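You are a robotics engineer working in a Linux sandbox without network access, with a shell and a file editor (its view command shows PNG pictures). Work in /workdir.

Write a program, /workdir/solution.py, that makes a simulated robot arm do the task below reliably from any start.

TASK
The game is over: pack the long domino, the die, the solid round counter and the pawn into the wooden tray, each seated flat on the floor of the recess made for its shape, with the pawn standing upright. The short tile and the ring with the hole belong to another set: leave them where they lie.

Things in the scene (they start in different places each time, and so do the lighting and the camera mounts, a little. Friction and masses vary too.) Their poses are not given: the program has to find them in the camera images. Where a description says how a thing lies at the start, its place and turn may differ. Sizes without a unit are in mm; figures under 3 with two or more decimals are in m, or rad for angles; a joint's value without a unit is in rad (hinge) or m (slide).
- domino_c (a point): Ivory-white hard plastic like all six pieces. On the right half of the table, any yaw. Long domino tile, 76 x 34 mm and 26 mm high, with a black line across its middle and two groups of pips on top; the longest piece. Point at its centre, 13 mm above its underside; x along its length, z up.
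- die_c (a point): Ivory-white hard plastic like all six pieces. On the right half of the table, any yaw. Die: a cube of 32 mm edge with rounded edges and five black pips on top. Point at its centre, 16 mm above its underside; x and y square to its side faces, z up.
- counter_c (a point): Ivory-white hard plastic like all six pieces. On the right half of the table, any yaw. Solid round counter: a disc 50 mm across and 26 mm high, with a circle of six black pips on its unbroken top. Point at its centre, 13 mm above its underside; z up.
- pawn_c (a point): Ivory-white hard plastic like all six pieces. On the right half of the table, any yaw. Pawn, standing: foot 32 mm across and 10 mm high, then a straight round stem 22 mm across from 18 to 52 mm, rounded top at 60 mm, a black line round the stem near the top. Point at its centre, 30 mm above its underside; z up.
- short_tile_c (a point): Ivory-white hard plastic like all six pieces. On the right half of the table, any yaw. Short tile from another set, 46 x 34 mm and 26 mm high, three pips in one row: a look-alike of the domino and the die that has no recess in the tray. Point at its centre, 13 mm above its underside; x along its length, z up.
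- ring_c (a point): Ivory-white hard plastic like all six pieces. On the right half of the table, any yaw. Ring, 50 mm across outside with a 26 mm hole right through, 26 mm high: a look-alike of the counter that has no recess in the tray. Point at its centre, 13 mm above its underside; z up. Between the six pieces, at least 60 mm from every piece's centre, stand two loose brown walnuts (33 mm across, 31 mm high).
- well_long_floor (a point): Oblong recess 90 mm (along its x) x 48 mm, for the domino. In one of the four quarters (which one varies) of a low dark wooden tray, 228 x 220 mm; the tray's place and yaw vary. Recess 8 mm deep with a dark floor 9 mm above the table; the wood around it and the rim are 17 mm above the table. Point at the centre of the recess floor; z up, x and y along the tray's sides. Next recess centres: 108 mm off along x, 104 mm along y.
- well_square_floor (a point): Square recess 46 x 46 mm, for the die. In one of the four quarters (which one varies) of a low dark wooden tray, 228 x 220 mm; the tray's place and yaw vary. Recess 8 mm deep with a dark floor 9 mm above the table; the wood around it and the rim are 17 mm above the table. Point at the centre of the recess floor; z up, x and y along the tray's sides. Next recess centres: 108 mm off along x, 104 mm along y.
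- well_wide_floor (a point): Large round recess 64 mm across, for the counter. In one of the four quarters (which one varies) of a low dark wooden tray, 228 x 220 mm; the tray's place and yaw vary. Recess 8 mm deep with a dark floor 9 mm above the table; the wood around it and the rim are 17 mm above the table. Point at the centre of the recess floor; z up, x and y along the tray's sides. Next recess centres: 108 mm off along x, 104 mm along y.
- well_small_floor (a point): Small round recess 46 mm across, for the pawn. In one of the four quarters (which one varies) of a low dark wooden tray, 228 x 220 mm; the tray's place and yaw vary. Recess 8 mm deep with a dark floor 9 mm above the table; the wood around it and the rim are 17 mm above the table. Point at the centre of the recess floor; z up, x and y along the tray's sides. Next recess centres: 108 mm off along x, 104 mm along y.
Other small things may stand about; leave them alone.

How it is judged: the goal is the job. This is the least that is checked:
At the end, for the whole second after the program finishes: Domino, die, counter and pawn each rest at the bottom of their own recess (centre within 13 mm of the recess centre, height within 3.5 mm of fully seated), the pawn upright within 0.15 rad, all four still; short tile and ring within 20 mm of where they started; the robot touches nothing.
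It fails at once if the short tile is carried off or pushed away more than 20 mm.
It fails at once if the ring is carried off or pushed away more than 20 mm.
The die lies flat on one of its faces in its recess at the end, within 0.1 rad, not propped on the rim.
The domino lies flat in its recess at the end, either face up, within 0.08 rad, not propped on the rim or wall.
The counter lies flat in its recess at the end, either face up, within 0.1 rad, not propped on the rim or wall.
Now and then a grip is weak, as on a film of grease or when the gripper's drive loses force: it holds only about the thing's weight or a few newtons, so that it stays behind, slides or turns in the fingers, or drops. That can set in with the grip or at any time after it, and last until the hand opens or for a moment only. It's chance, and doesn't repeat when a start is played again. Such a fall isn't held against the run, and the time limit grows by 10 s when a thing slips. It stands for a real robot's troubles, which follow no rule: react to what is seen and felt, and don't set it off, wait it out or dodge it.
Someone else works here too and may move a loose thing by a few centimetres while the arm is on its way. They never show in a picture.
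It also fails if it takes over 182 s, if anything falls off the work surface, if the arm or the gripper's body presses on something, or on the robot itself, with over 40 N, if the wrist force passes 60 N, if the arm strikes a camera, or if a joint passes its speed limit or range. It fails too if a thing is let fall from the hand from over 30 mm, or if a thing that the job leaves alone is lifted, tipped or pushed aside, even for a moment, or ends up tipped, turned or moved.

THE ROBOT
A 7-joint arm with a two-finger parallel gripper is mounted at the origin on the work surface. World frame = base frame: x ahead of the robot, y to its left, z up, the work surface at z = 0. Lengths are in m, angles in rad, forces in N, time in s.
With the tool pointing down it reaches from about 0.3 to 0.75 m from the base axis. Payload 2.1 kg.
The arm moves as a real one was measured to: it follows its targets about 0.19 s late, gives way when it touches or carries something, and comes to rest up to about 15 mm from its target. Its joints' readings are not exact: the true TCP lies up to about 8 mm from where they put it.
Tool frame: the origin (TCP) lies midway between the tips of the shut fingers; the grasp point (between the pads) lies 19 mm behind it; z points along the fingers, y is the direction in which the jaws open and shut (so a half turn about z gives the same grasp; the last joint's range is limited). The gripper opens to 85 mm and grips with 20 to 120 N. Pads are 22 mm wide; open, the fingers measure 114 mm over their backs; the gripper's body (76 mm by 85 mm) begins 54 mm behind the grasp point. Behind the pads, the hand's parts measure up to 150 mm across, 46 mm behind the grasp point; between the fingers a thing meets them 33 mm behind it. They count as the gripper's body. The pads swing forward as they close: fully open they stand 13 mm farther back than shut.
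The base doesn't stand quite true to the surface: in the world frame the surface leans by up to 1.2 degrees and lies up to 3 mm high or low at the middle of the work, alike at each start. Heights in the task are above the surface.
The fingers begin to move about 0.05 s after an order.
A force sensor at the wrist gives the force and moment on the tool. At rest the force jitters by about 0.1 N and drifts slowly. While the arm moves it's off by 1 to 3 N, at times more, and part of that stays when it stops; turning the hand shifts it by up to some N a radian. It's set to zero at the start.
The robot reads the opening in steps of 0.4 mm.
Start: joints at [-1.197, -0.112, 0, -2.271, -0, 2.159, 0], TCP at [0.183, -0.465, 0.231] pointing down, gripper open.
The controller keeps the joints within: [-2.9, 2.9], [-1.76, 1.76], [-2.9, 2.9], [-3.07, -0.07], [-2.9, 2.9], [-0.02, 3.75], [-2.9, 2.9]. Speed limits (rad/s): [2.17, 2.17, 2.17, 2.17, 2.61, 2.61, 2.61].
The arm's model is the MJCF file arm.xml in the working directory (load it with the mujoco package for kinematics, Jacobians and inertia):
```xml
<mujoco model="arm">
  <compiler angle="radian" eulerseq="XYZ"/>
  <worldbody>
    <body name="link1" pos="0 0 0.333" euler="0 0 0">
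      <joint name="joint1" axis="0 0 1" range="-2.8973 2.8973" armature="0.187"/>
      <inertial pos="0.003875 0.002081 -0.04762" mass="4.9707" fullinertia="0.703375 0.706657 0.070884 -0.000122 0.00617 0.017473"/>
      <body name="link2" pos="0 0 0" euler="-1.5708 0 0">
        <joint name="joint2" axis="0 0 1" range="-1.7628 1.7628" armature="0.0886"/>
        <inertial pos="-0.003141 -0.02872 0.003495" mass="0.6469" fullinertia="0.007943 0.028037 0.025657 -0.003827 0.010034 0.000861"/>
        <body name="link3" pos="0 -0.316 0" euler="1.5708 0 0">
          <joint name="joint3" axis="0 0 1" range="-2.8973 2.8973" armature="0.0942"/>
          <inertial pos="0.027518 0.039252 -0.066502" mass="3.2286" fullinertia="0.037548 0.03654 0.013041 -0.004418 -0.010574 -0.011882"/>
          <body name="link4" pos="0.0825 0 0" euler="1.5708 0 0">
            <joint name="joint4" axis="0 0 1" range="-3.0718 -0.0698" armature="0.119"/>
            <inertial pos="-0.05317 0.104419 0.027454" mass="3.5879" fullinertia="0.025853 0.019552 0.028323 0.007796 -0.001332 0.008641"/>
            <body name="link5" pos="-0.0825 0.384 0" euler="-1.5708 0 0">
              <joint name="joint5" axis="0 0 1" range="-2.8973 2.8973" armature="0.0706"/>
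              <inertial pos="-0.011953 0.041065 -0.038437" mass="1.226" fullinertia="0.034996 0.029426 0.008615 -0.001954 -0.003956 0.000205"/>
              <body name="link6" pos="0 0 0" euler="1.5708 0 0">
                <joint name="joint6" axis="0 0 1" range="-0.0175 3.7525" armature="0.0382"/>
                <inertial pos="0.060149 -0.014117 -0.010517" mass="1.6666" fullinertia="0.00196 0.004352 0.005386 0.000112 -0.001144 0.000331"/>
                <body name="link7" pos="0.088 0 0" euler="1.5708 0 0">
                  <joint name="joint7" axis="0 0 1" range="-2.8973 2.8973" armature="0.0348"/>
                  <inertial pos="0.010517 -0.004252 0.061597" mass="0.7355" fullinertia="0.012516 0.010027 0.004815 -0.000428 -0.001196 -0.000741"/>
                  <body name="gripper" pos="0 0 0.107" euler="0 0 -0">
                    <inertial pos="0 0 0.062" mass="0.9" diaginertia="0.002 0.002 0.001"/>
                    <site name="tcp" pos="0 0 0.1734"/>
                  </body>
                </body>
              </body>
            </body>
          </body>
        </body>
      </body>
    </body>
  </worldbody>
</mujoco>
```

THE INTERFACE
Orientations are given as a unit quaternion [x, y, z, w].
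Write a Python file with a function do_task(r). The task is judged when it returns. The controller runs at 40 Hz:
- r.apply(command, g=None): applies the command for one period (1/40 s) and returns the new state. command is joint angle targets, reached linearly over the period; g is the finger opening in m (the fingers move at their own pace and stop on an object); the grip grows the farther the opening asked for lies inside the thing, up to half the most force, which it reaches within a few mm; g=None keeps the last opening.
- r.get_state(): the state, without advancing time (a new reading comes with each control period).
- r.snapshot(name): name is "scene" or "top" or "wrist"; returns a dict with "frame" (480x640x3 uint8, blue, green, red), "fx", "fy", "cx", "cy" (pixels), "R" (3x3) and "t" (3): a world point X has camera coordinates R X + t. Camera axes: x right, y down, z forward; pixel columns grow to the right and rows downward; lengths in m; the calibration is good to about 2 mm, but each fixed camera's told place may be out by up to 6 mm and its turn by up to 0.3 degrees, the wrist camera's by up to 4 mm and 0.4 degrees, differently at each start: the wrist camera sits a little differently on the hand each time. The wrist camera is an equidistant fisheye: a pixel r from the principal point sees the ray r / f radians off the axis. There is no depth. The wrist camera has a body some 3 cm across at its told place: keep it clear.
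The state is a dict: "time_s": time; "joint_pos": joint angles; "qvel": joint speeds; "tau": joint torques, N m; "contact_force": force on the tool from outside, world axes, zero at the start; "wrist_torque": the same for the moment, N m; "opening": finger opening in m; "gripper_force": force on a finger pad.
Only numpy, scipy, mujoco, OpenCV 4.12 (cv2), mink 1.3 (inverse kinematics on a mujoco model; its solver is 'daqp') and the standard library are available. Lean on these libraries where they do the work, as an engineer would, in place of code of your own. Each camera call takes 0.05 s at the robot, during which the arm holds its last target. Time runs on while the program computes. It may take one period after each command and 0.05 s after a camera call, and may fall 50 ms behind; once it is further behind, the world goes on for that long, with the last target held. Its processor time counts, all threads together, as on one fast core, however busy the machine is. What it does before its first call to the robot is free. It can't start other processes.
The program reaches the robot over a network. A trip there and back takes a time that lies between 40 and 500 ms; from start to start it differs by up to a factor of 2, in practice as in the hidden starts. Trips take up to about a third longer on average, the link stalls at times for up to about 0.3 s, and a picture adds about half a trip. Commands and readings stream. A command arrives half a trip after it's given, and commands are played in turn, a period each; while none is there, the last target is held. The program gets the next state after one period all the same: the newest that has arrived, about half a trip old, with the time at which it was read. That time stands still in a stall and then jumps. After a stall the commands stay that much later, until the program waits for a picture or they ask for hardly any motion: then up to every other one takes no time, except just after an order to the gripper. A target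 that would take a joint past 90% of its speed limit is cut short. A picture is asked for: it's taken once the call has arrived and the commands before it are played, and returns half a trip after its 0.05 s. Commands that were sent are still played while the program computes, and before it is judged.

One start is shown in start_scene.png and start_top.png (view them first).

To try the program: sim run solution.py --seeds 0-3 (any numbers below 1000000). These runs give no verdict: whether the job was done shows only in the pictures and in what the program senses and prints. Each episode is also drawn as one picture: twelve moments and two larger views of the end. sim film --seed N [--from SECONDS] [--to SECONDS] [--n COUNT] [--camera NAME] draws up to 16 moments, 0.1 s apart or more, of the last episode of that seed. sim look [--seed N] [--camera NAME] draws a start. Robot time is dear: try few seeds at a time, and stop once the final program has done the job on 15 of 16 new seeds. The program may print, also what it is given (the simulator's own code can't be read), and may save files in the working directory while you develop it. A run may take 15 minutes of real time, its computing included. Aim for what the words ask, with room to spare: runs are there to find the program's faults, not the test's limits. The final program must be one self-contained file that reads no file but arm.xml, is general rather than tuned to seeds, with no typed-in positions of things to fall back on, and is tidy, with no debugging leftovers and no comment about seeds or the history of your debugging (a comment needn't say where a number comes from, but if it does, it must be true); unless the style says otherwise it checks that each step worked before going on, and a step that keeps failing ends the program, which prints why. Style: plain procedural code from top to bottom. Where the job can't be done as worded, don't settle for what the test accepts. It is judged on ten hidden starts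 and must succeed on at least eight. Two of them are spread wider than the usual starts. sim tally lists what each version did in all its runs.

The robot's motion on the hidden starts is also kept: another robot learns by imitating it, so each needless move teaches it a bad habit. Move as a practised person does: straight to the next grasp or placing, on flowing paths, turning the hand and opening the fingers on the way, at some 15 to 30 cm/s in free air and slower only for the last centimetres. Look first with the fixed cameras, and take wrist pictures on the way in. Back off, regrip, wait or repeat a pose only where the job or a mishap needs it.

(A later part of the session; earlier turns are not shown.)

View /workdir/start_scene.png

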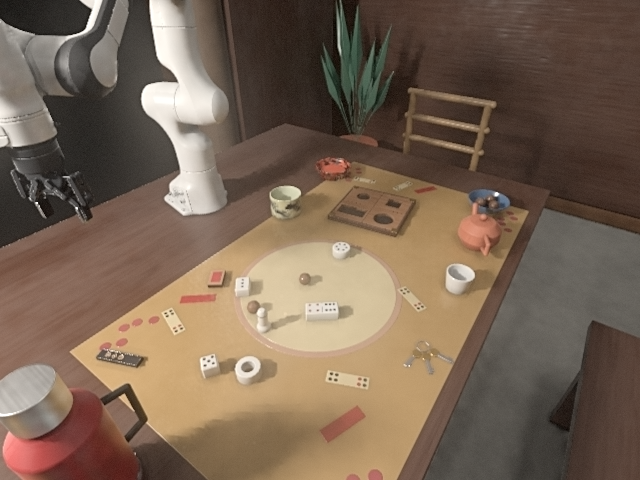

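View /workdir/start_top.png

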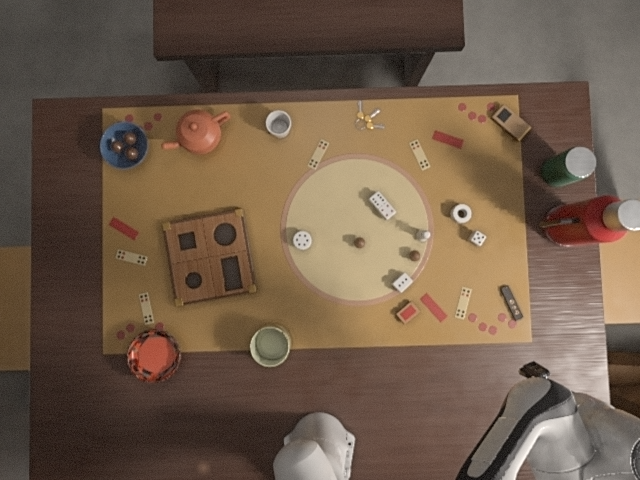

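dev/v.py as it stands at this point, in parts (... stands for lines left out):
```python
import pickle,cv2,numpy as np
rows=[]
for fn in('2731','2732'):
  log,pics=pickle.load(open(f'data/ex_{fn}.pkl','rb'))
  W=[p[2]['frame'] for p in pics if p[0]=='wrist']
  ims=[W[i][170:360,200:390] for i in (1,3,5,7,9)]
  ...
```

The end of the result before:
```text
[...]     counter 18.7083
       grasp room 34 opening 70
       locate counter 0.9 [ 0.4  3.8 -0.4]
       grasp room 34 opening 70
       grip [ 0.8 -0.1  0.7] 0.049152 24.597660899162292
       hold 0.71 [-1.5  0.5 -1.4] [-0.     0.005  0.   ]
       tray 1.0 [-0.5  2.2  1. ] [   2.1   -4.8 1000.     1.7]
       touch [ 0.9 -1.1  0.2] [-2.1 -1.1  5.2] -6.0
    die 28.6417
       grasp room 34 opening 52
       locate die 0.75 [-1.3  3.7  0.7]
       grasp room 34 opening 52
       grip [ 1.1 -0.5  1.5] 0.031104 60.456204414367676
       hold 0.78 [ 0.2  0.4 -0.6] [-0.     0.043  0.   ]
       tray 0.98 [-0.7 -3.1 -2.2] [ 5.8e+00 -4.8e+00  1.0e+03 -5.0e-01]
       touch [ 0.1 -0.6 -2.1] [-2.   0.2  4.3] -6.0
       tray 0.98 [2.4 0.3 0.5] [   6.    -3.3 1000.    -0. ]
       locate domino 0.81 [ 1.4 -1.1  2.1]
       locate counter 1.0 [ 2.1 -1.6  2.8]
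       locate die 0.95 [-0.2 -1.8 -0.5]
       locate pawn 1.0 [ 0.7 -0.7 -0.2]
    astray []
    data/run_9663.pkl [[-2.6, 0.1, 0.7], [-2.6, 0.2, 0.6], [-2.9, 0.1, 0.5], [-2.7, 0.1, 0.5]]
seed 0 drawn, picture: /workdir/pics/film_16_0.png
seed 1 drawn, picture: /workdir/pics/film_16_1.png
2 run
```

View /workdir/pics/film_16_0.png

```bash
cd /workdir; cat > dev/show.py <<'E'
import pickle,sys,cv2,numpy as np
sys.path.insert(0,'dev')
from plot import plot
from explore import fk
log,pics=pickle.load(open(sys.argv[1],'rb'))
W=[p[2]['frame'] for p in pics[3:]]
W+= [W[0]*0]*(-len(W)%3)
cv2.imwrite('pics/a.png',np.vstack([np.hstack(W[i:i+3]) for i in range(0,len(W),3)]))
S=np.array([l[1] for l in log]);p=np.array([fk(l[2]['joint_pos']) for l in log]);F=np.array([l[2]['contact_force'] for l in log])
t=np.array([l[2]['time_s'] for l in log]);v=np.linalg.norm(np.diff(p,axis=0),axis=1)/np.maximum(np.diff(t),.01)
plot([('xy',np.c_[S[:,:2],p[:,:2]]),('z',np.c_[S[:,2],p[:,2]]),('yaw',S[:,3:]),('speed',v),('F',F),('open',[[l[2]['opening'],l[3]] for l in log]),('gf',[l[2]['gripper_force'] for l in log])],'pics/b.png')
E
python dev/show.py data/run_9665.pkl
```

View /workdir/pics/a.png

View /workdir/pics/b.png

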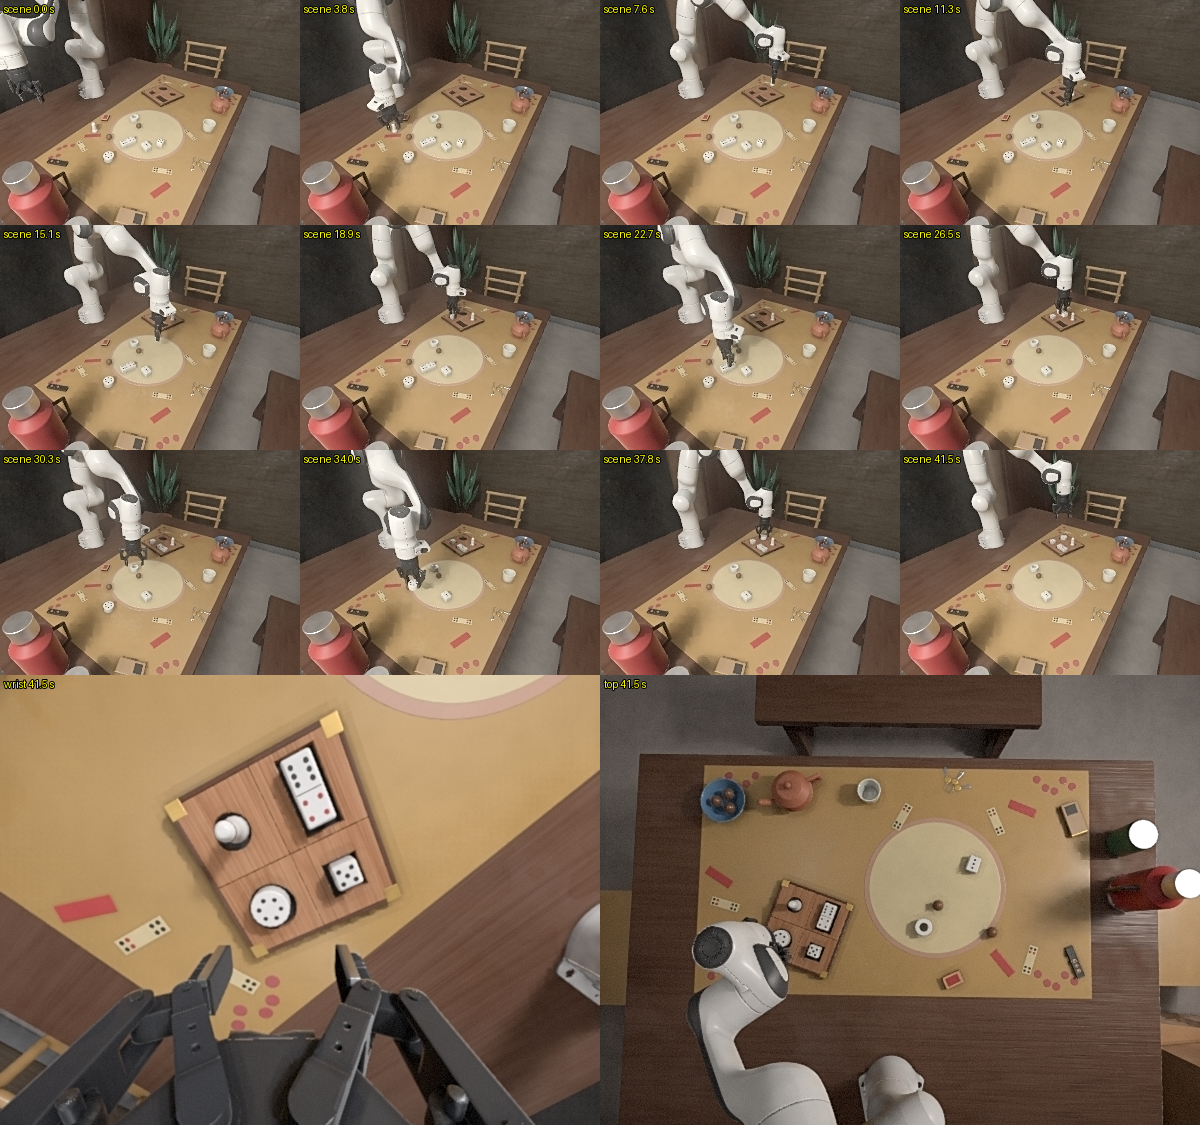

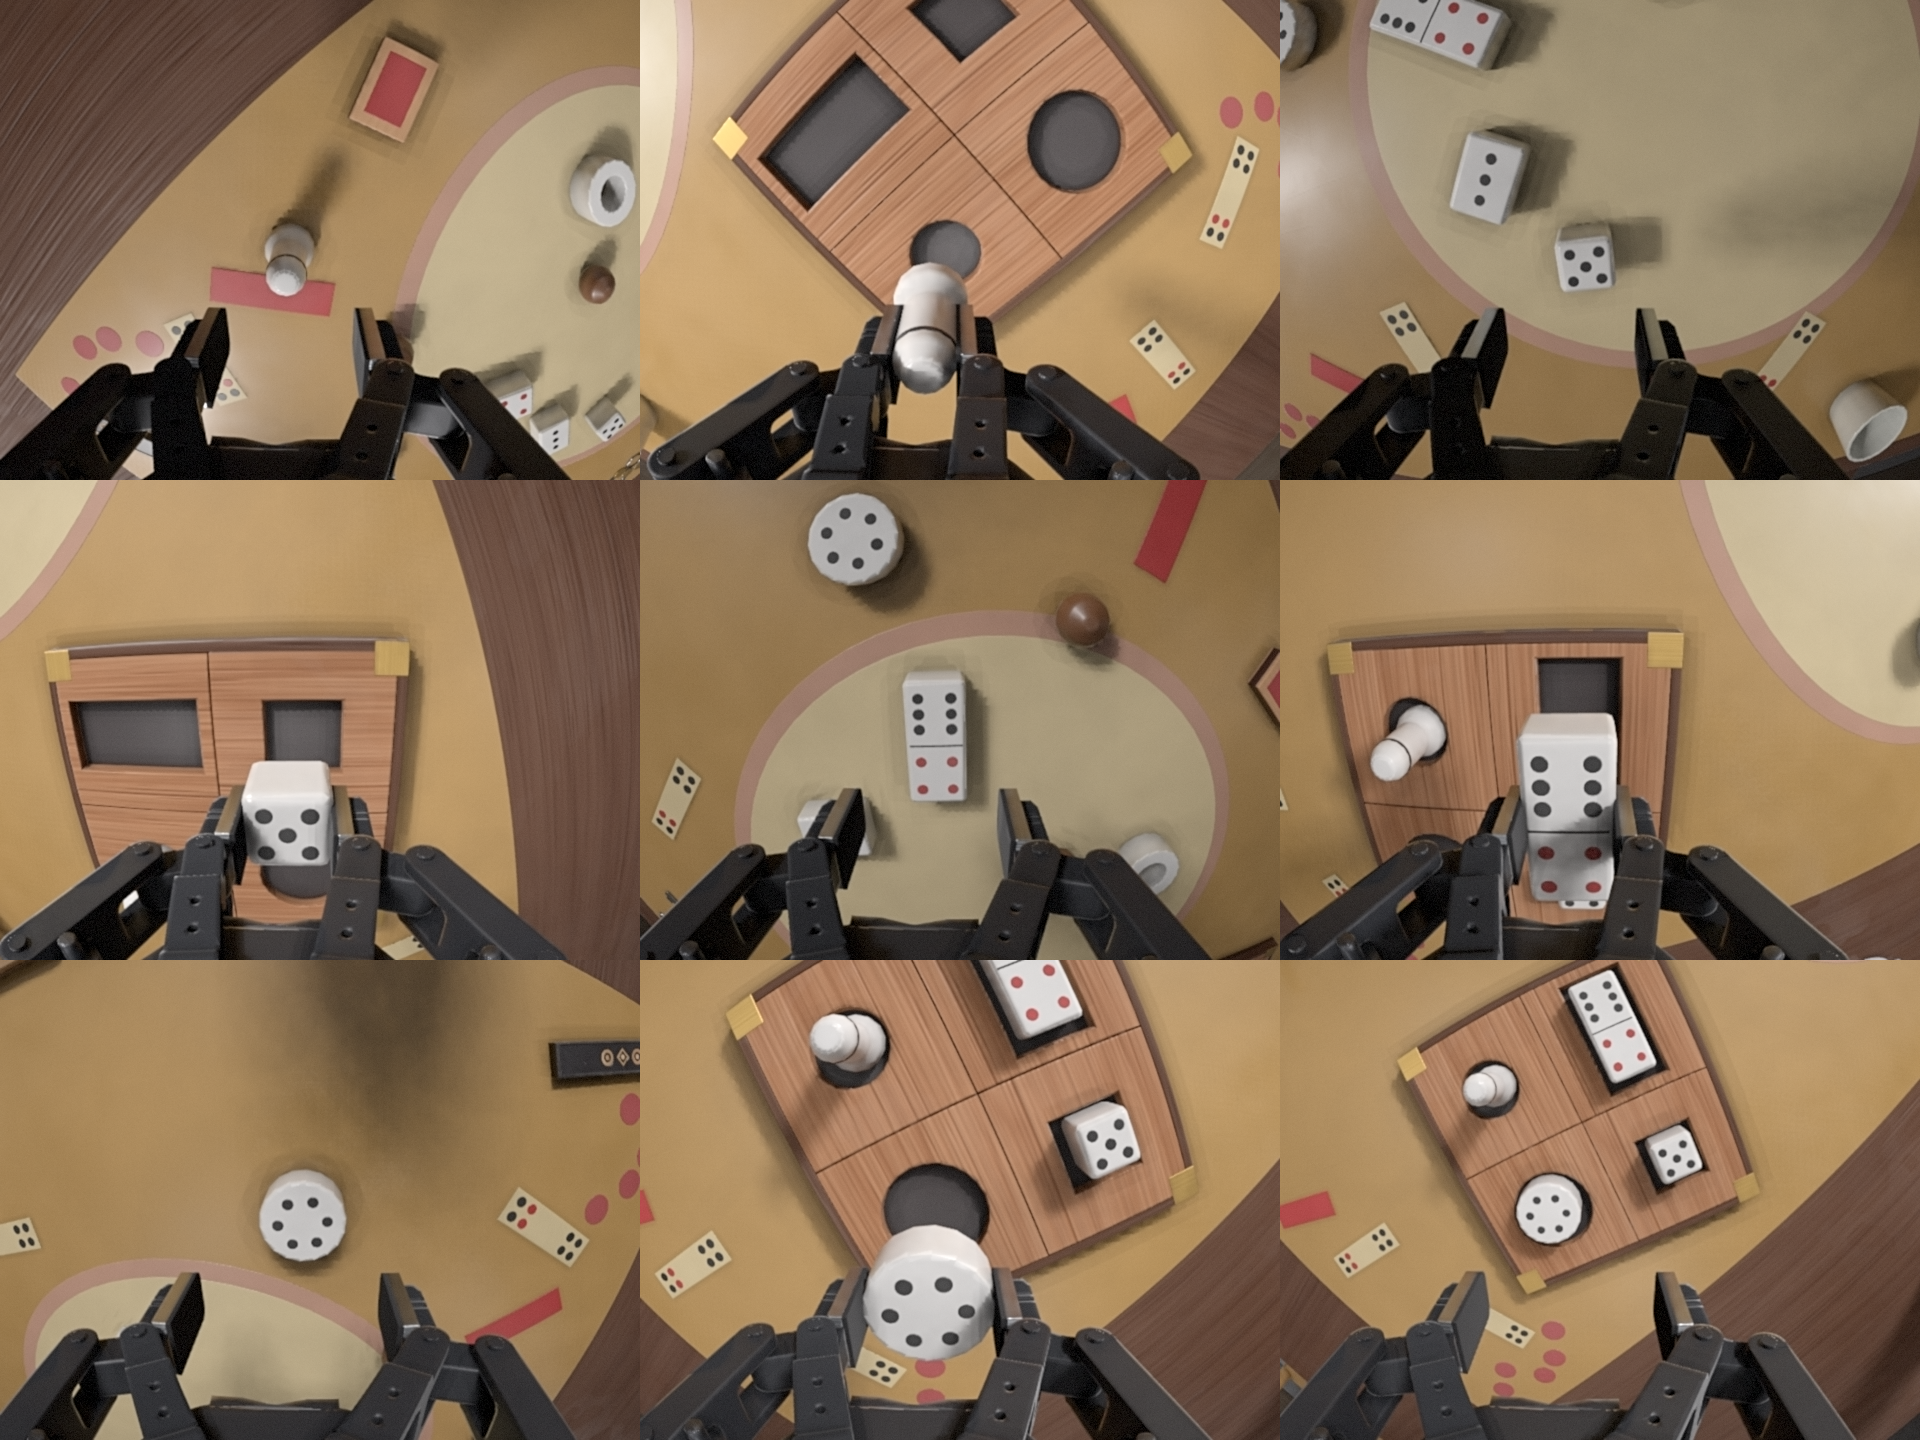

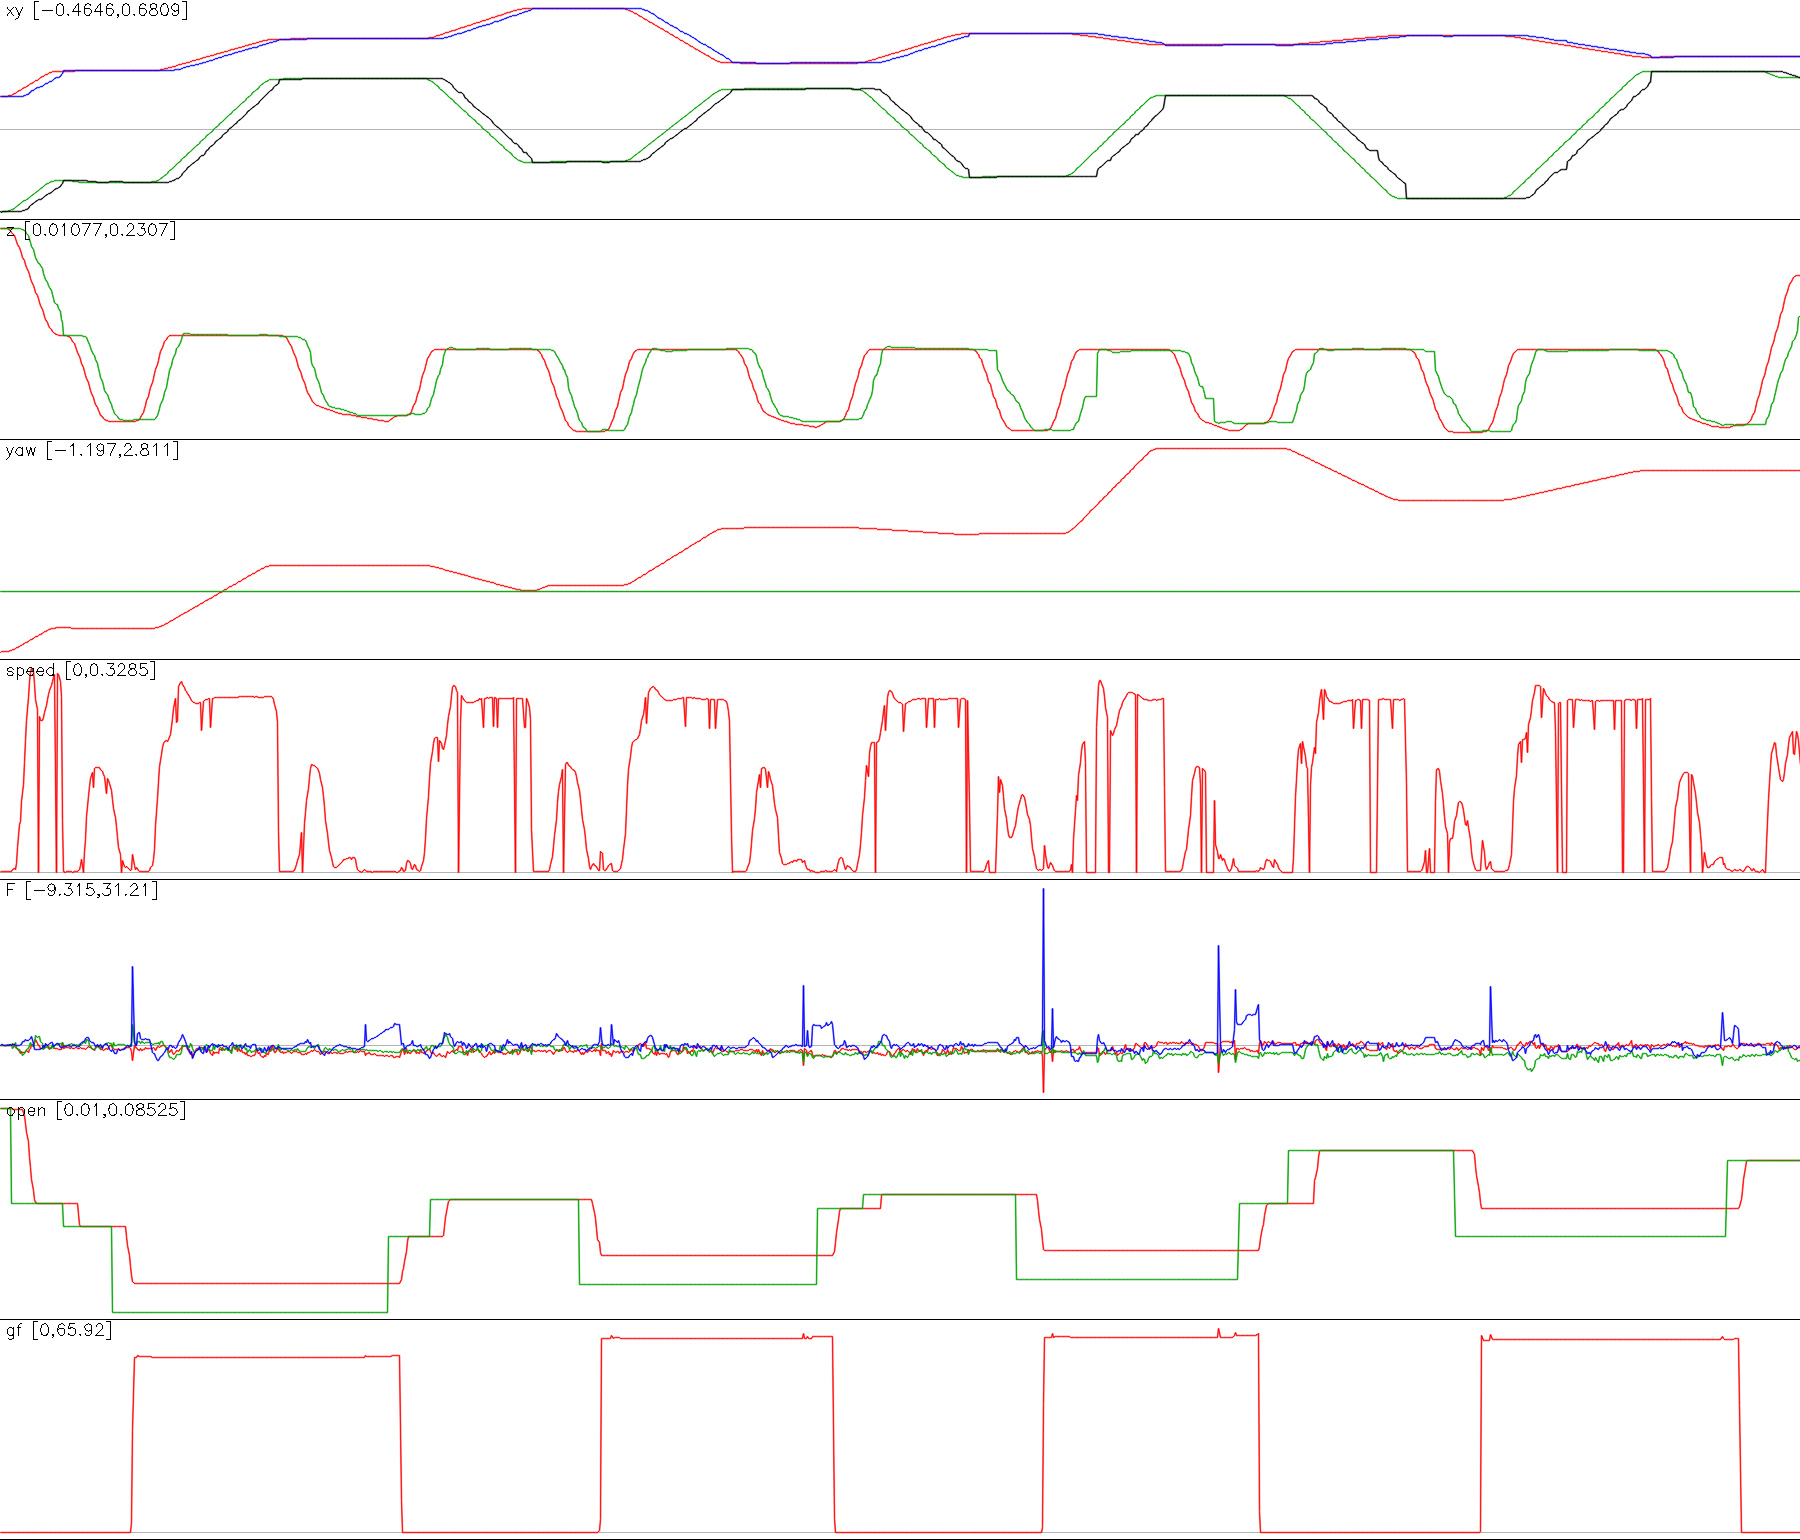

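```bash
cd /workdir; python - <<'E'
s=open('solution.py').read()
a=s.index('def is_upright')
s=s[:a]+'''def is_upright(name, T):
    return name == "die" or abs(T[2, 2]) > 0.75


def resting_poses(name, xy, tray):
    """The ways in which a piece can lie at a place, the one it starts in first."""
    ground = WOOD_Z - 0.003 if on_tray(tray, xy) else 0
    ways = [(SIZE[name][2] / 2, np.eye(3))]
    if name == "pawn":
        ways.append((0.0135, turn_about("x", np.pi / 2 + 0.12)))
    elif name in ("domino", "counter"):
        ways.append((SIZE[name][1] / 2, turn_about("x", np.pi / 2)))
    return [pose(np.r_[xy, ground + height], turn) for height, turn in ways]


def match_piece(pic, name, start, any_yaw):
    """Fit a piece near a pose. Returns the score and the pose."""
    def outline(T):
        return piece_outline(pic, name, T)

    turns = name not in ROUND or not is_upright(name, start)
    span = {"die": np.pi / 2, "pawn": 2 * np.pi}.get(name, np.pi) if turns and any_yaw else 0.1
    image = pic.grey / 0.12
    _, T = max((slide(pic, pose(start[:3, 3], turn_about("z", a) @ start[:3, :3]), outline, image, 27, 3)
                for a in np.arange(0, span, np.pi / 14)), key=lambda found: found[0])
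    score, T = fit_edges(pic, T, outline, white_inside, [0.01, 0.01, 0.002, 0, 0, 0.2 * turns], (6, 3))
    return score - misfit(pic, name, T), T


def misfit(pic, name, T):
    """Evidence against a fitted piece: colour on its top face, or its white going on beyond its outline."""
    rim = project(pic, transform(T, along(hull_loop(pic, T, np.vstack(PARTS[name])), 0.003)[0]))
    outward = rim - rim.mean(0)
    beyond = rim + 7 * outward / np.linalg.norm(outward, axis=1, keepdims=True)
    face = project(pic, transform(T, hull_loop(pic, T, top_face(name, T))))
    inside = pixels_within(face.mean(0) + (0.5 if name in ROUND else 0.85) * (face - face.mean(0)))
    inside, beyond = (p[sample(pic.clear, p) > 0] for p in (inside, beyond))
    if not len(inside) or not len(beyond):
        return 1.0
    grey = sample(pic.grey, inside)
    level, light = np.percentile(grey, 75), np.percentile(sample(pic.light, inside), 75)
    coloured = 0 if name == "ring" else np.mean(grey < max(level - 0.13, 0.8))
    spill = np.mean((sample(pic.grey, beyond) > level - 0.04) & (np.abs(sample(pic.light, beyond) / light - 1) < 0.1))
    return 2 * max(coloured - 0.1 * (name != "counter"), 0) + 2 * spill


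def locate(pic, world, name, expected, seeds):
    """A piece's pose: as expected, or else lying any way at one of the seed places. None if it isn't seen."""
    fits = [match_piece(pic, name, expected, False)]
    for xy in sorted(seeds, key=lambda xy: np.linalg.norm(xy - expected[:2, 3])):
        for start in resting_poses(name, xy, world.tray):
            if max(score for score, _ in fits) < 0.7:
                score, T = match_piece(pic, name, start, True)
                fits.append((score - 0.1 * (np.linalg.norm(T[:2, 3] - expected[:2, 3]) > 0.03), T))
    score, T = max(fits, key=lambda fit: fit[0])
    print("   locate", name, round(score, 2), len(fits), np.round((T - expected)[:3, 3] * 1000, 1), is_upright(name, T))  # DEV
    return T if score > 0.45 else None


def update_table(pic, world, name):
    """Take the places of a piece and of its neighbours from a wrist picture. Returns whether it was seen."""
    patches, seen = [p.xy for p in white_patches(pic)], {}
    centre = world.pieces[name][:2, 3]
    for other in sorted(world.pieces, key=lambda other: other != name):
        expected = world.pieces[other]
        if np.linalg.norm(expected[:2, 3] - centre) < 0.14:
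            seeds = [xy for xy in patches if np.linalg.norm(xy - expected[:2, 3]) < (0.3 if other == name else 0.065)
                     and all(np.linalg.norm(xy - T[:2, 3]) > 0.02 for T in seen.values())]
            T = locate(pic, world, other, expected, seeds)
            if T is not None and all(np.linalg.norm((T - taken)[:2, 3]) > 0.02 for taken in seen.values()):
                seen[other] = T
                centre = seen.get(name, world.pieces[name])[:2, 3]
    shifts = [(T - world.pieces[other])[:2, 3] for other, T in seen.items()]
    shifts = [shift for shift in shifts if np.linalg.norm(shift) < 0.028]
    if shifts and not world.shift.any():
        world.shift = np.median(shifts, axis=0)
        for T in [world.tray, *world.pieces.values()]:
            T[:2, 3] += world.shift
        world.walnuts, world.clutter = [xy + world.shift for xy in world.walnuts], world.clutter + world.shift
    world.pieces.update(seen)
    fresh = find_walnuts(pic, world.tray)
    world.walnuts = fresh + [xy for xy in world.walnuts if all(np.linalg.norm(xy - new) > 0.03 for new in fresh)]
    return name in seen


def update_tray(pic, world):
    """Take the tray's pose from a wrist picture. Returns whether it was seen."""
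    def outline(T):
        return tray_outline(pic, world.layout, T)

    image = -np.log(pic.red) / 0.4
    for turns, reach in (([0], 40), (np.arange(-5, 6) * 0.05, 120)):
        starts = [pose(world.tray[:3, 3], turn_about("z", yaw_of(world.tray) + turn)) for turn in turns]
        _, T = max((slide(pic, start, outline, image, reach, 4) for start in starts), key=lambda found: found[0])
        score, T = fit_edges(pic, T, outline, dark_inside, [0.01, 0.01, 0.005, 0.01, 0.01, 0.05], (9, 5, 3))
        print("   tray", round(score, 2), np.round((T - world.tray)[:3, 3] * 1000, 1), np.round(T[2, :2] * 1000))  # DEV
        if score > 0.6:
            world.tray = T
            return True
    return False


def refine_hold(pic, name, hold):
    """A held piece's pose in the tool frame, in case it has slid, or turned about the axis of the pinch."""
    def fit(start, slack, reaches):
        return fit_edges(pic, pic.hand @ start, lambda T: piece_outline(pic, name, T), white_inside,
                         slack, reaches, pic.hand[:3, :3])

    score, T = fit(hold, [0.001, 0.0005, 0.0005, 0, 0, 0], (5, 3))
    first = score  # DEV
    if score < 0.6:
        pinch = pose([0, 0, -0.008])
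        starts = [pose([0, 0, slid]) @ pinch @ pose([0, 0, 0], turn_about("y", turned)) @ np.linalg.inv(pinch) @ hold
                  for slid, turned in itertools.product((0, 0.007), (-0.45, -0.2, 0, 0.2, 0.45))]
        other, slipped = max((fit(start, [0.004, 0.0005, 0.004, 0, 0.1, 0], (12, 6, 3)) for start in starts),
                             key=lambda found: found[0])
        if other > max(score + 0.2, 0.55):
            score, T = other, slipped
    seen = np.linalg.inv(pic.hand) @ T
    print("   hold", round(first, 2), round(score, 2), np.round((seen - hold)[:3, 3] * 1000, 1), np.round(cv2.Rodrigues(seen[:3, :3] @ hold[:3, :3].T)[0].ravel(), 3))  # DEV
    return seen if score > 0.45 else hold


# ---------------------------------------------------------------- choosing grasps and placings

def finger_room(points, stance, width):
    """The free gap beside a piece, on the tighter of the two sides where the fingers come down."""
    x, y = ((points - stance[:2]) @ turn_about("z", stance[3])[:2, :2]).T
    overhang = 0.012 * np.tan(stance[4])
    aside = np.maximum(np.abs(x - overhang) - abs(overhang) - PAD_WIDTH / 2 - 0.002, 0)
    return np.min(np.maximum(np.abs(y) - width / 2, 0) + 3 * aside, initial=1)


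def grasp_options(arm, name, T):
    """Stances that grasp a piece, and the width that they grip.

    A piece that has fallen on its side is taken with the hand leaning toward its top, so that
    leaning the other way stands it up.
    """
    length, width, height = SIZE[name]
    width = 0.022 if name == "pawn" else width
    if not is_upright(name, T):
        width, options = length if name == "domino" else width, []
        for top in [T[:3, 2]] if name == "pawn" else [T[:3, 2], -T[:3, 2]]:
            tip = T[:3, 3] + top * (0.002 if name == "pawn" else 0.006)
            heading = np.arctan2(top[1], top[0])
            for yaw, lean in ((heading + np.pi, -0.6), (heading, 0.85)):
                stance = np.r_[tip, arm.stance[3] + wrap(yaw - arm.stance[3]), lean]
                stance[:3] += hand_pose(stance)[:3, 2] * pad_retreat(width)
                options += [stance + [0, 0, 0, turn, 0] for turn in (0, -2 * np.pi, 2 * np.pi)]
        return [stance for stance in options if can_reach(arm, stance)], width
    z = T[2, 3] - height / 2 + TIP_HEIGHT[name] - pad_retreat(width)
    yaws = {"domino": [yaw_of(T)], "die": yaw_of(T) + np.array([0, np.pi / 2])}.get(
        name, resting_yaw(arm, T[:2, 3]) + np.arange(24) * np.pi / 24)
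    offsets = (0, -0.007, 0.007, -0.014, 0.014) if name == "domino" else (0,)
    return [np.r_[T[:2, 3] + offset * T[:2, 0], z, nearest_yaw(arm, T[:2, 3], yaw, np.pi), 0]
            for yaw, offset in itertools.product(yaws, offsets)], width


def neighbours(world, name):
    """Points round the other pieces and the walnuts."""
    return np.vstack([footprint(other, T) for other, T in world.pieces.items() if other != name]
                     + [xy + circle(WALNUT_RADIUS, 0)[:, :2] for xy in world.walnuts])


def plan_grasp(arm, world, name):
    """The grasp that keeps clear of the neighbours with little turning: stance, width and opening."""
    T, solid = world.pieces[name], neighbours(world, name)
    if not on_tray(world.tray, T[:2, 3]):
        solid = np.vstack([solid, transform(world.tray, along(rectangle(*TRAY_SIZE, 0), 0.004)[0])[:, :2]])
    options, width = grasp_options(arm, name, T)
    if not options:
        raise GiveUp(f"the {name} has fallen over where the hand can't stand it up")

    def merit(stance):
        room, loose_room = (min(finger_room(points, stance, width), 0.034) for points in (solid, world.clutter))
        return (room + 0.4 * loose_room - 0.003 * abs(stance[3] - resting_yaw(arm, stance))
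                - 0.2 * np.linalg.norm(stance[:2] - T[:2, 3]) - 0.01 * stance[4])

    stance = max(options, key=merit)
    margin = np.clip((finger_room(solid, stance, width) - FINGER_THICKNESS) / 2, 0.005, 0.010)
    print("   grasp room", round(finger_room(solid, stance, width) * 1000), np.round(stance, 3))  # DEV
    return stance, width, min(width + 2 * margin, FULL_OPENING)


def plan_placing(arm, world, name, hold):
    """The stance in which the held piece stands upright in the middle of its recess."""
    seat = transform(world.tray, np.r_[world.layout[name], FLOOR_Z + SIZE[name][2] / 2])
    upward = hold[:3, 2] if name == "pawn" else -np.sign(hold[2, 2]) * hold[:3, 2]
    lean = np.arctan2(-upward[0], -upward[2])
    period = np.pi / 24 if name in ROUND else np.pi / 2 if name == "die" else np.pi
    square = resting_yaw(arm, seat) if name in ROUND else yaw_of(world.tray) + np.pi / 2 * (abs(hold[1, 0]) > 0.7)

    def stance_at(yaw):
        return np.r_[seat - transform(hand_pose(np.r_[0, 0, 0, yaw, lean]), hold[:3, 3]), yaw, lean]

    if abs(lean) < 0.5:
        return stance_at(nearest_yaw(arm, seat, square, period))
    others = np.vstack([neighbours(world, name), world.clutter]) - seat[:2]

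    def cost(yaw):
        x, y = np.sign(lean) * (others @ turn_about("z", yaw)[:2, :2]).T
        return abs(yaw - arm.stance[3]) + 10 * np.any((x > 0) & (x < 0.17) & (np.abs(y) < 0.075))

    first = nearest_yaw(arm, seat, square, period)
    for yaw in sorted(first + np.arange(-2 * np.pi, 2 * np.pi, max(period, np.pi / 8)), key=cost):
        if can_reach(arm, stance_at(yaw)):
            return stance_at(yaw)
    raise GiveUp(f"the hand can't stand the {name} up in its recess")


# ---------------------------------------------------------------- the job

def look_stance(stance, name):
    """The stance, straight above a grasp or a placing, from which the wrist picture is taken."""
    return np.r_[stance[:2], LOOK_HEIGHT + 0.015 * (name == "pawn"), stance[3:]]


def search(arm, world, name):
    """Find a piece that isn't where it was thought to be, from the white patches in a top picture."""
    last, tried = world.pieces[name][:2, 3], []
    for _ in range(TRIES):
        known = [T[:2, 3] for other, T in world.pieces.items() if other != name]
        patches = [p.xy + world.shift for p in white_patches(prepare(arm.r.snapshot("top"), False))
                   if 0.012 < p.size[0] < 0.09 and p.size[1] < 0.058 and p.grey > 0.86]
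        places = sorted(patches, key=lambda xy: np.linalg.norm(xy - last)
                        + any(np.linalg.norm(xy - place) < 0.025 for place in known))
        places = [xy for xy in [last] + places if all(np.linalg.norm(xy - place) > 0.06 for place in tried)]
        if not places:
            break
        tried.append(places[0])
        world.pieces[name] = resting_poses(name, places[0], world.tray)[0]
        travel(arm, np.r_[places[0], SEARCH_HEIGHT, resting_yaw(arm, places[0]), 0], opening=0.07)
        if update_table(wrist_picture(arm), world, name):
            return
    raise GiveUp(f"the {name} can't be found")


def close_on(arm, width, opening):
    """Close the fingers on a piece, again if the grip feels weak. Returns whether they have it."""
    for _ in range(TRIES):
        arm.grip = width - 0.012
        wait_for(arm, lambda: arm.state["opening"] < width + 0.003 or arm.state["gripper_force"] > 15, 1.5)
        firm = wait_for(arm, lambda: arm.state["gripper_force"] > 15, 0.4)
        if firm or abs(arm.state["opening"] - width) > 0.004:
            return firm and abs(arm.state["opening"] - width) < 0.005
        print("The grip is weak; gripping again.")
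        release(arm, opening)
    return False


def release(arm, opening):
    arm.grip = opening
    if not wait_for(arm, lambda: arm.state["opening"] > opening - 0.008 and arm.state["gripper_force"] < 1, 2):
        raise GiveUp("the fingers don't open")


def pick(arm, world, name):
    """Grasp a piece. Returns its pose in the tool frame and the width gripped, or None if that fails."""
    grasp, width, opening = plan_grasp(arm, world, name)
    for _ in range(TRIES):
        travel(arm, look_stance(grasp, name) * [1, 1, 1, 1, 0], opening=max(opening, 0.05))
        if not update_table(wrist_picture(arm, calibrate=True), world, name):
            search(arm, world, name)
        grasp, width, opening = plan_grasp(arm, world, name)
        if np.linalg.norm(grasp[:2] - arm.stance[:2]) < 0.06 and arm.stance[2] < SEARCH_HEIGHT - 0.01:
            break
    arm.grip = opening
    if not follow(arm, way_down(arm.stance, grasp, 0.002), feels(arm, 8)):
        return None
    gripped = close_on(arm, width, opening)
    hand = felt_pose(arm)
    print("   grip", np.round((hand[:3, 3] - grasp[:3]) * 1000, 1), arm.state["opening"], round(arm.state["gripper_force"]))  # DEV
    if not gripped or hand[2, 3] > grasp[2] + 0.006:
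        release(arm, opening)
        return None
    # The fingers centre the piece and square it to their pads.
    T = world.pieces[name]
    if name in ROUND and is_upright(name, T):
        hold = np.linalg.inv(hand) @ T
    else:
        squared = turn_about("z", wrap(yaw_of(hand) - np.arctan2(T[1, 0], T[0, 0]), np.pi / 2)) @ T[:3, :3]
        hold = np.linalg.inv(hand) @ pose(T[:3, 3], squared)
    hold[1, 3] = 0
    return hold, width


def place(arm, world, name, hold, width):
    """Carry the held piece to its recess and set it down. Returns False if it is lost on the way."""
    def lost():
        if arm.state["opening"] < width - 0.007:
            return True
        world.pieces[name] = felt_pose(arm) @ hold
        return False

    def landed():
        light, hard = touches(), bumps()
        return lost() or hard or light and felt_pose(arm)[2, 3] < goal[2] + 0.010

    for _ in range(TRIES):
        travel(arm, look_stance(plan_placing(arm, world, name, hold), name), stop=lost)
        pic = None if lost() else wrist_picture(arm)
        if lost():
            return False
        hold = refine_hold(pic, name, hold)
        hide(pic, transform(pic.hand @ hold, np.vstack(PARTS[name])))
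        if not update_tray(pic, world):
            continue
        goal, touches, bumps = plan_placing(arm, world, name, hold), feels(arm, 2), feels(arm, 8)
        follow(arm, way_down(arm.stance, goal - up(0.02), 0.027), landed)
        if lost():
            return False
        off = felt_pose(arm)[:3, 3] - goal[:3]
        print("   touch", np.round(off * 1000, 1), np.round(arm.state["contact_force"], 1), round((arm.stance - goal)[2] * 1000, 1), np.round(goal, 3))  # DEV
        if off[2] > 0.018 or off[2] > 0.005 and np.linalg.norm(off[:2]) > 0.004:
            print(f"The {name} has landed beside its recess; lifting it again.")
            continue
        world.felt_seated[name] = off[2] < 0.0035
        arm.grip = min(width + 0.016, FULL_OPENING)
        follow(arm, arm.stance + leg(up(goal[2] + min(off[2], 0.002) - arm.stance[2]), 0.08, 0.1))
        release(arm, arm.grip)
        world.pieces[name] = seat_of(world, name)
        return True
    raise GiveUp(f"the {name} won't go into its recess")


def seat_of(world, name):
    return world.tray @ pose(np.r_[world.layout[name], FLOOR_Z + SIZE[name][2] / 2])


def pack(arm, world, name):
    for _ in range(TRIES + 1):
        print(name, arm.state["time_s"])  # DEV
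        held = pick(arm, world, name)
        if held is None:
            print(f"The grasp of the {name} failed; looking again.")
        elif place(arm, world, name, *held):
            return
        else:
            print(f"The {name} has slipped out of the fingers; fetching it.")
            T = world.pieces[name]
            world.pieces[name] = resting_poses(name, T[:2, 3], world.tray)[0] @ pose([0, 0, 0], turn_about("z", yaw_of(T)))
    raise GiveUp(f"the {name} can't be picked up and carried")


def inspect_tray(arm, world):
    """Withdraw to where the whole tray shows. Returns the pieces that don't sit in their recesses."""
    yaw = arm.stance[3]
    travel(arm, np.r_[world.tray[:2, 3] + 0.025 * np.array([np.cos(yaw), np.sin(yaw)]), SEARCH_HEIGHT, yaw, 0])
    pic = wrist_picture(arm)
    if not update_tray(pic, world):
        raise GiveUp("the tray can't be seen for the last check")
    astray = []
    for name in WELL:
        seat = seat_of(world, name)
        T = locate(pic, world, name, seat, [seat[:2, 3]])
        limit = 0.008 if world.felt_seated[name] else 0.0045
        if T is None or not is_upright(name, T) or np.abs((np.linalg.inv(seat) @ T)[:2, 3]).max() > limit:
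            print(f"The {name} doesn't sit in its recess.")
            world.pieces[name] = seat if T is None else T
            astray.append(name)
    return astray


def do_task(r):
    try:
        arm = start_arm(r)
        world = survey(r)
        todo = list(WELL)
        for _ in range(TRIES):
            while todo:
                # The pawn goes first, as it is tall enough to be in the hand's way; then the nearest piece.
                name = min(todo, key=lambda n: (n != "pawn", np.linalg.norm(world.pieces[n][:2, 3] - arm.stance[:2])))
                pack(arm, world, name)
                todo.remove(name)
            todo = inspect_tray(arm, world)
            if not todo:
                print("All four pieces sit in their recesses.")
                return
        raise GiveUp(f"still not seated: {', '.join(todo)}")
    except GiveUp as reason:
        print(f"Stopped: {reason}.")
'''
s=s.replace('clutter=find_clutter(top), shift=None)','clutter=find_clutter(top), shift=np.zeros(2), felt_seated={})')
s=s.replace('GRIP_WIDTH = {"pawn": 0.022, "domino": 0.034, "die": 0.032, "counter": 0.050}\n','')
s=s.replace('LOOK_HEIGHT = 0.10\n','LOOK_HEIGHT, SEARCH_HEIGHT = 0.10, 0.18\n').replace("0.28, 1.4, 0.02","0.28, 1.4, 0.025")
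a=s.index('def nearest_yaw');b=s.index('# ---------------------------------------------------------------- the view from the wrist')
s=s[:a]+'''def resting_yaw(arm, xy):
    """The yaw that the hand has at a place if it goes there without turning the last joint."""
    return arm.stance[3] + np.arctan2(xy[1], xy[0]) - np.arctan2(arm.stance[1], arm.stance[0])


def nearest_yaw(arm, xy, yaw, period):
    """Of the equivalent yaws, the one that takes the least turn of the last joint and keeps it well in range."""
    bearing = np.arctan2(xy[1], xy[0])
    joints = wrap(bearing - yaw + np.arange(0, 2 * np.pi - 0.01, period))
    cost = (np.abs(bearing - joints - resting_yaw(arm, xy)) + 2 * np.maximum(np.abs(joints) - 1.9, 0)
            + 100 * (np.abs(joints) > 2.7))
    return bearing - joints[cost.argmin()]


def can_reach(arm, stance):
    """Whether the arm can go smoothly to a stance, from above, with its joints well in range."""
    ik, above = mink.Configuration(arm.model, arm.ik.q), stance + up(LOOK_HEIGHT)
    low, high = arm.model.jnt_range.T + np.array([[0.1], [-0.1]])
    for between in np.vstack([np.linspace(arm.stance, above, 12), np.linspace(above, stance, 4)]):
        before, q = ik.q, solve_joints(arm, ik, between)
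        if np.any((q < low) | (q > high)) or q[3] > -0.8 or np.abs(q - before).max() > 0.7:
            return False
    return True


'''+s[b:]
s=s.replace('''def yaw_of(T):
    return np.arctan2(-T[0, 1], T[1, 1])''','''def yaw_of(T):
    return np.arctan2(T[1, 0], T[0, 0])''')
s=s.replace("wrap(yaw_of(hand) - np.arctan2(T[1, 0], T[0, 0]), np.pi / 2)","wrap(yaw_of(hand) - yaw_of(T), np.pi / 2)")
s=s.replace("np.pi / 2 + 0.12)","np.pi / 2 + 0.12)")
open('solution.py','w').write(s)
E
cat > dev/cross.py <<'E'
import sys,pickle,glob,time,io,contextlib;sys.path.insert(0,'.')
from solution import *
import collections
res=collections.defaultdict(list)
for fn in('2731','2732'):
  log,pics=pickle.load(open(f'data/ex_{fn}.pkl','rb'));d={'top':pics[0][2],'scene':[p[2] for p in pics if p[0]=='scene'][0]}
  r=SimpleNamespace(snapshot=lambda n:d[n],get_state=lambda:d['s']);d['s']=pics[0][3];d['wrist']=pickle.load(open(sorted(glob.glob('data/cap*'))[0],'rb'))['wrist'];arm=start_arm(r);w=survey(r)
  for i,(n,k,sh,s) in enumerate([p for p in pics if p[0]=='wrist'][:12]):
    d['wrist']=sh;d['s']=s;pic=wrist_picture(arm,True)
    name=min(w.pieces,key=lambda n:np.linalg.norm(w.pieces[n][:2,3]-pic.hand[:2,3]))
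    with contextlib.redirect_stdout(io.StringIO()):update_table(pic,w,name)
    for m in SIZE:
        for j,st in enumerate(resting_poses(m,w.pieces[name][:2,3],w.tray)): res[m+str(j),name].append(match_piece(pic,m,st,True)[0])
for m in sorted({k[0] for k in res}):print(m.ljust(9),*['%s %.2f..%.2f |'%(n,min(res[m,n]),max(res[m,n])) for n in SIZE])
E
python dev/cross.py
```

```text
counter0  pawn -0.73..-0.25 | domino -0.10..0.01 | die -0.10..0.23 | counter 0.90..0.96 | tile 0.25..0.37 | ring -0.16..0.03 |
counter1  pawn -0.33..0.20 | domino 0.05..0.20 | die 0.02..0.55 | counter 0.04..0.43 | tile 0.50..0.58 | ring -0.30..0.24 |
die0      pawn -0.25..0.17 | domino -0.07..0.44 | die 0.80..0.86 | counter -0.40..0.05 | tile 0.10..0.26 | ring -0.74..-0.23 |
domino0   pawn -0.88..-0.55 | domino 0.73..0.95 | die -0.66..-0.44 | counter -0.50..-0.38 | tile -0.04..0.02 | ring -0.72..-0.49 |
domino1   pawn -0.68..-0.35 | domino 0.31..0.51 | die -1.06..-0.35 | counter -0.56..-0.34 | tile -0.40..-0.12 | ring -0.67..-0.58 |
pawn0     pawn 0.83..0.96 | domino -0.63..-0.20 | die 0.04..0.26 | counter -0.42..-0.18 | tile -0.49..-0.35 | ring -0.10..0.12 |
pawn1     pawn -2.27..-0.18 | domino -0.23..-0.14 | die -2.66..-1.51 | counter -0.30..-0.17 | tile -0.83..-0.15 | ring -0.57..0.06 |
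ring0     pawn 0.26..0.31 | domino -0.10..0.13 | die 0.23..0.29 | counter 0.90..0.96 | tile 0.25..0.37 | ring 0.92..0.97 |
tile0     pawn -0.45..0.05 | domino 0.34..0.45 | die 0.29..0.53 | counter 0.04..0.12 | tile 0.77..0.85 | ring -0.22..-0.08 |
```

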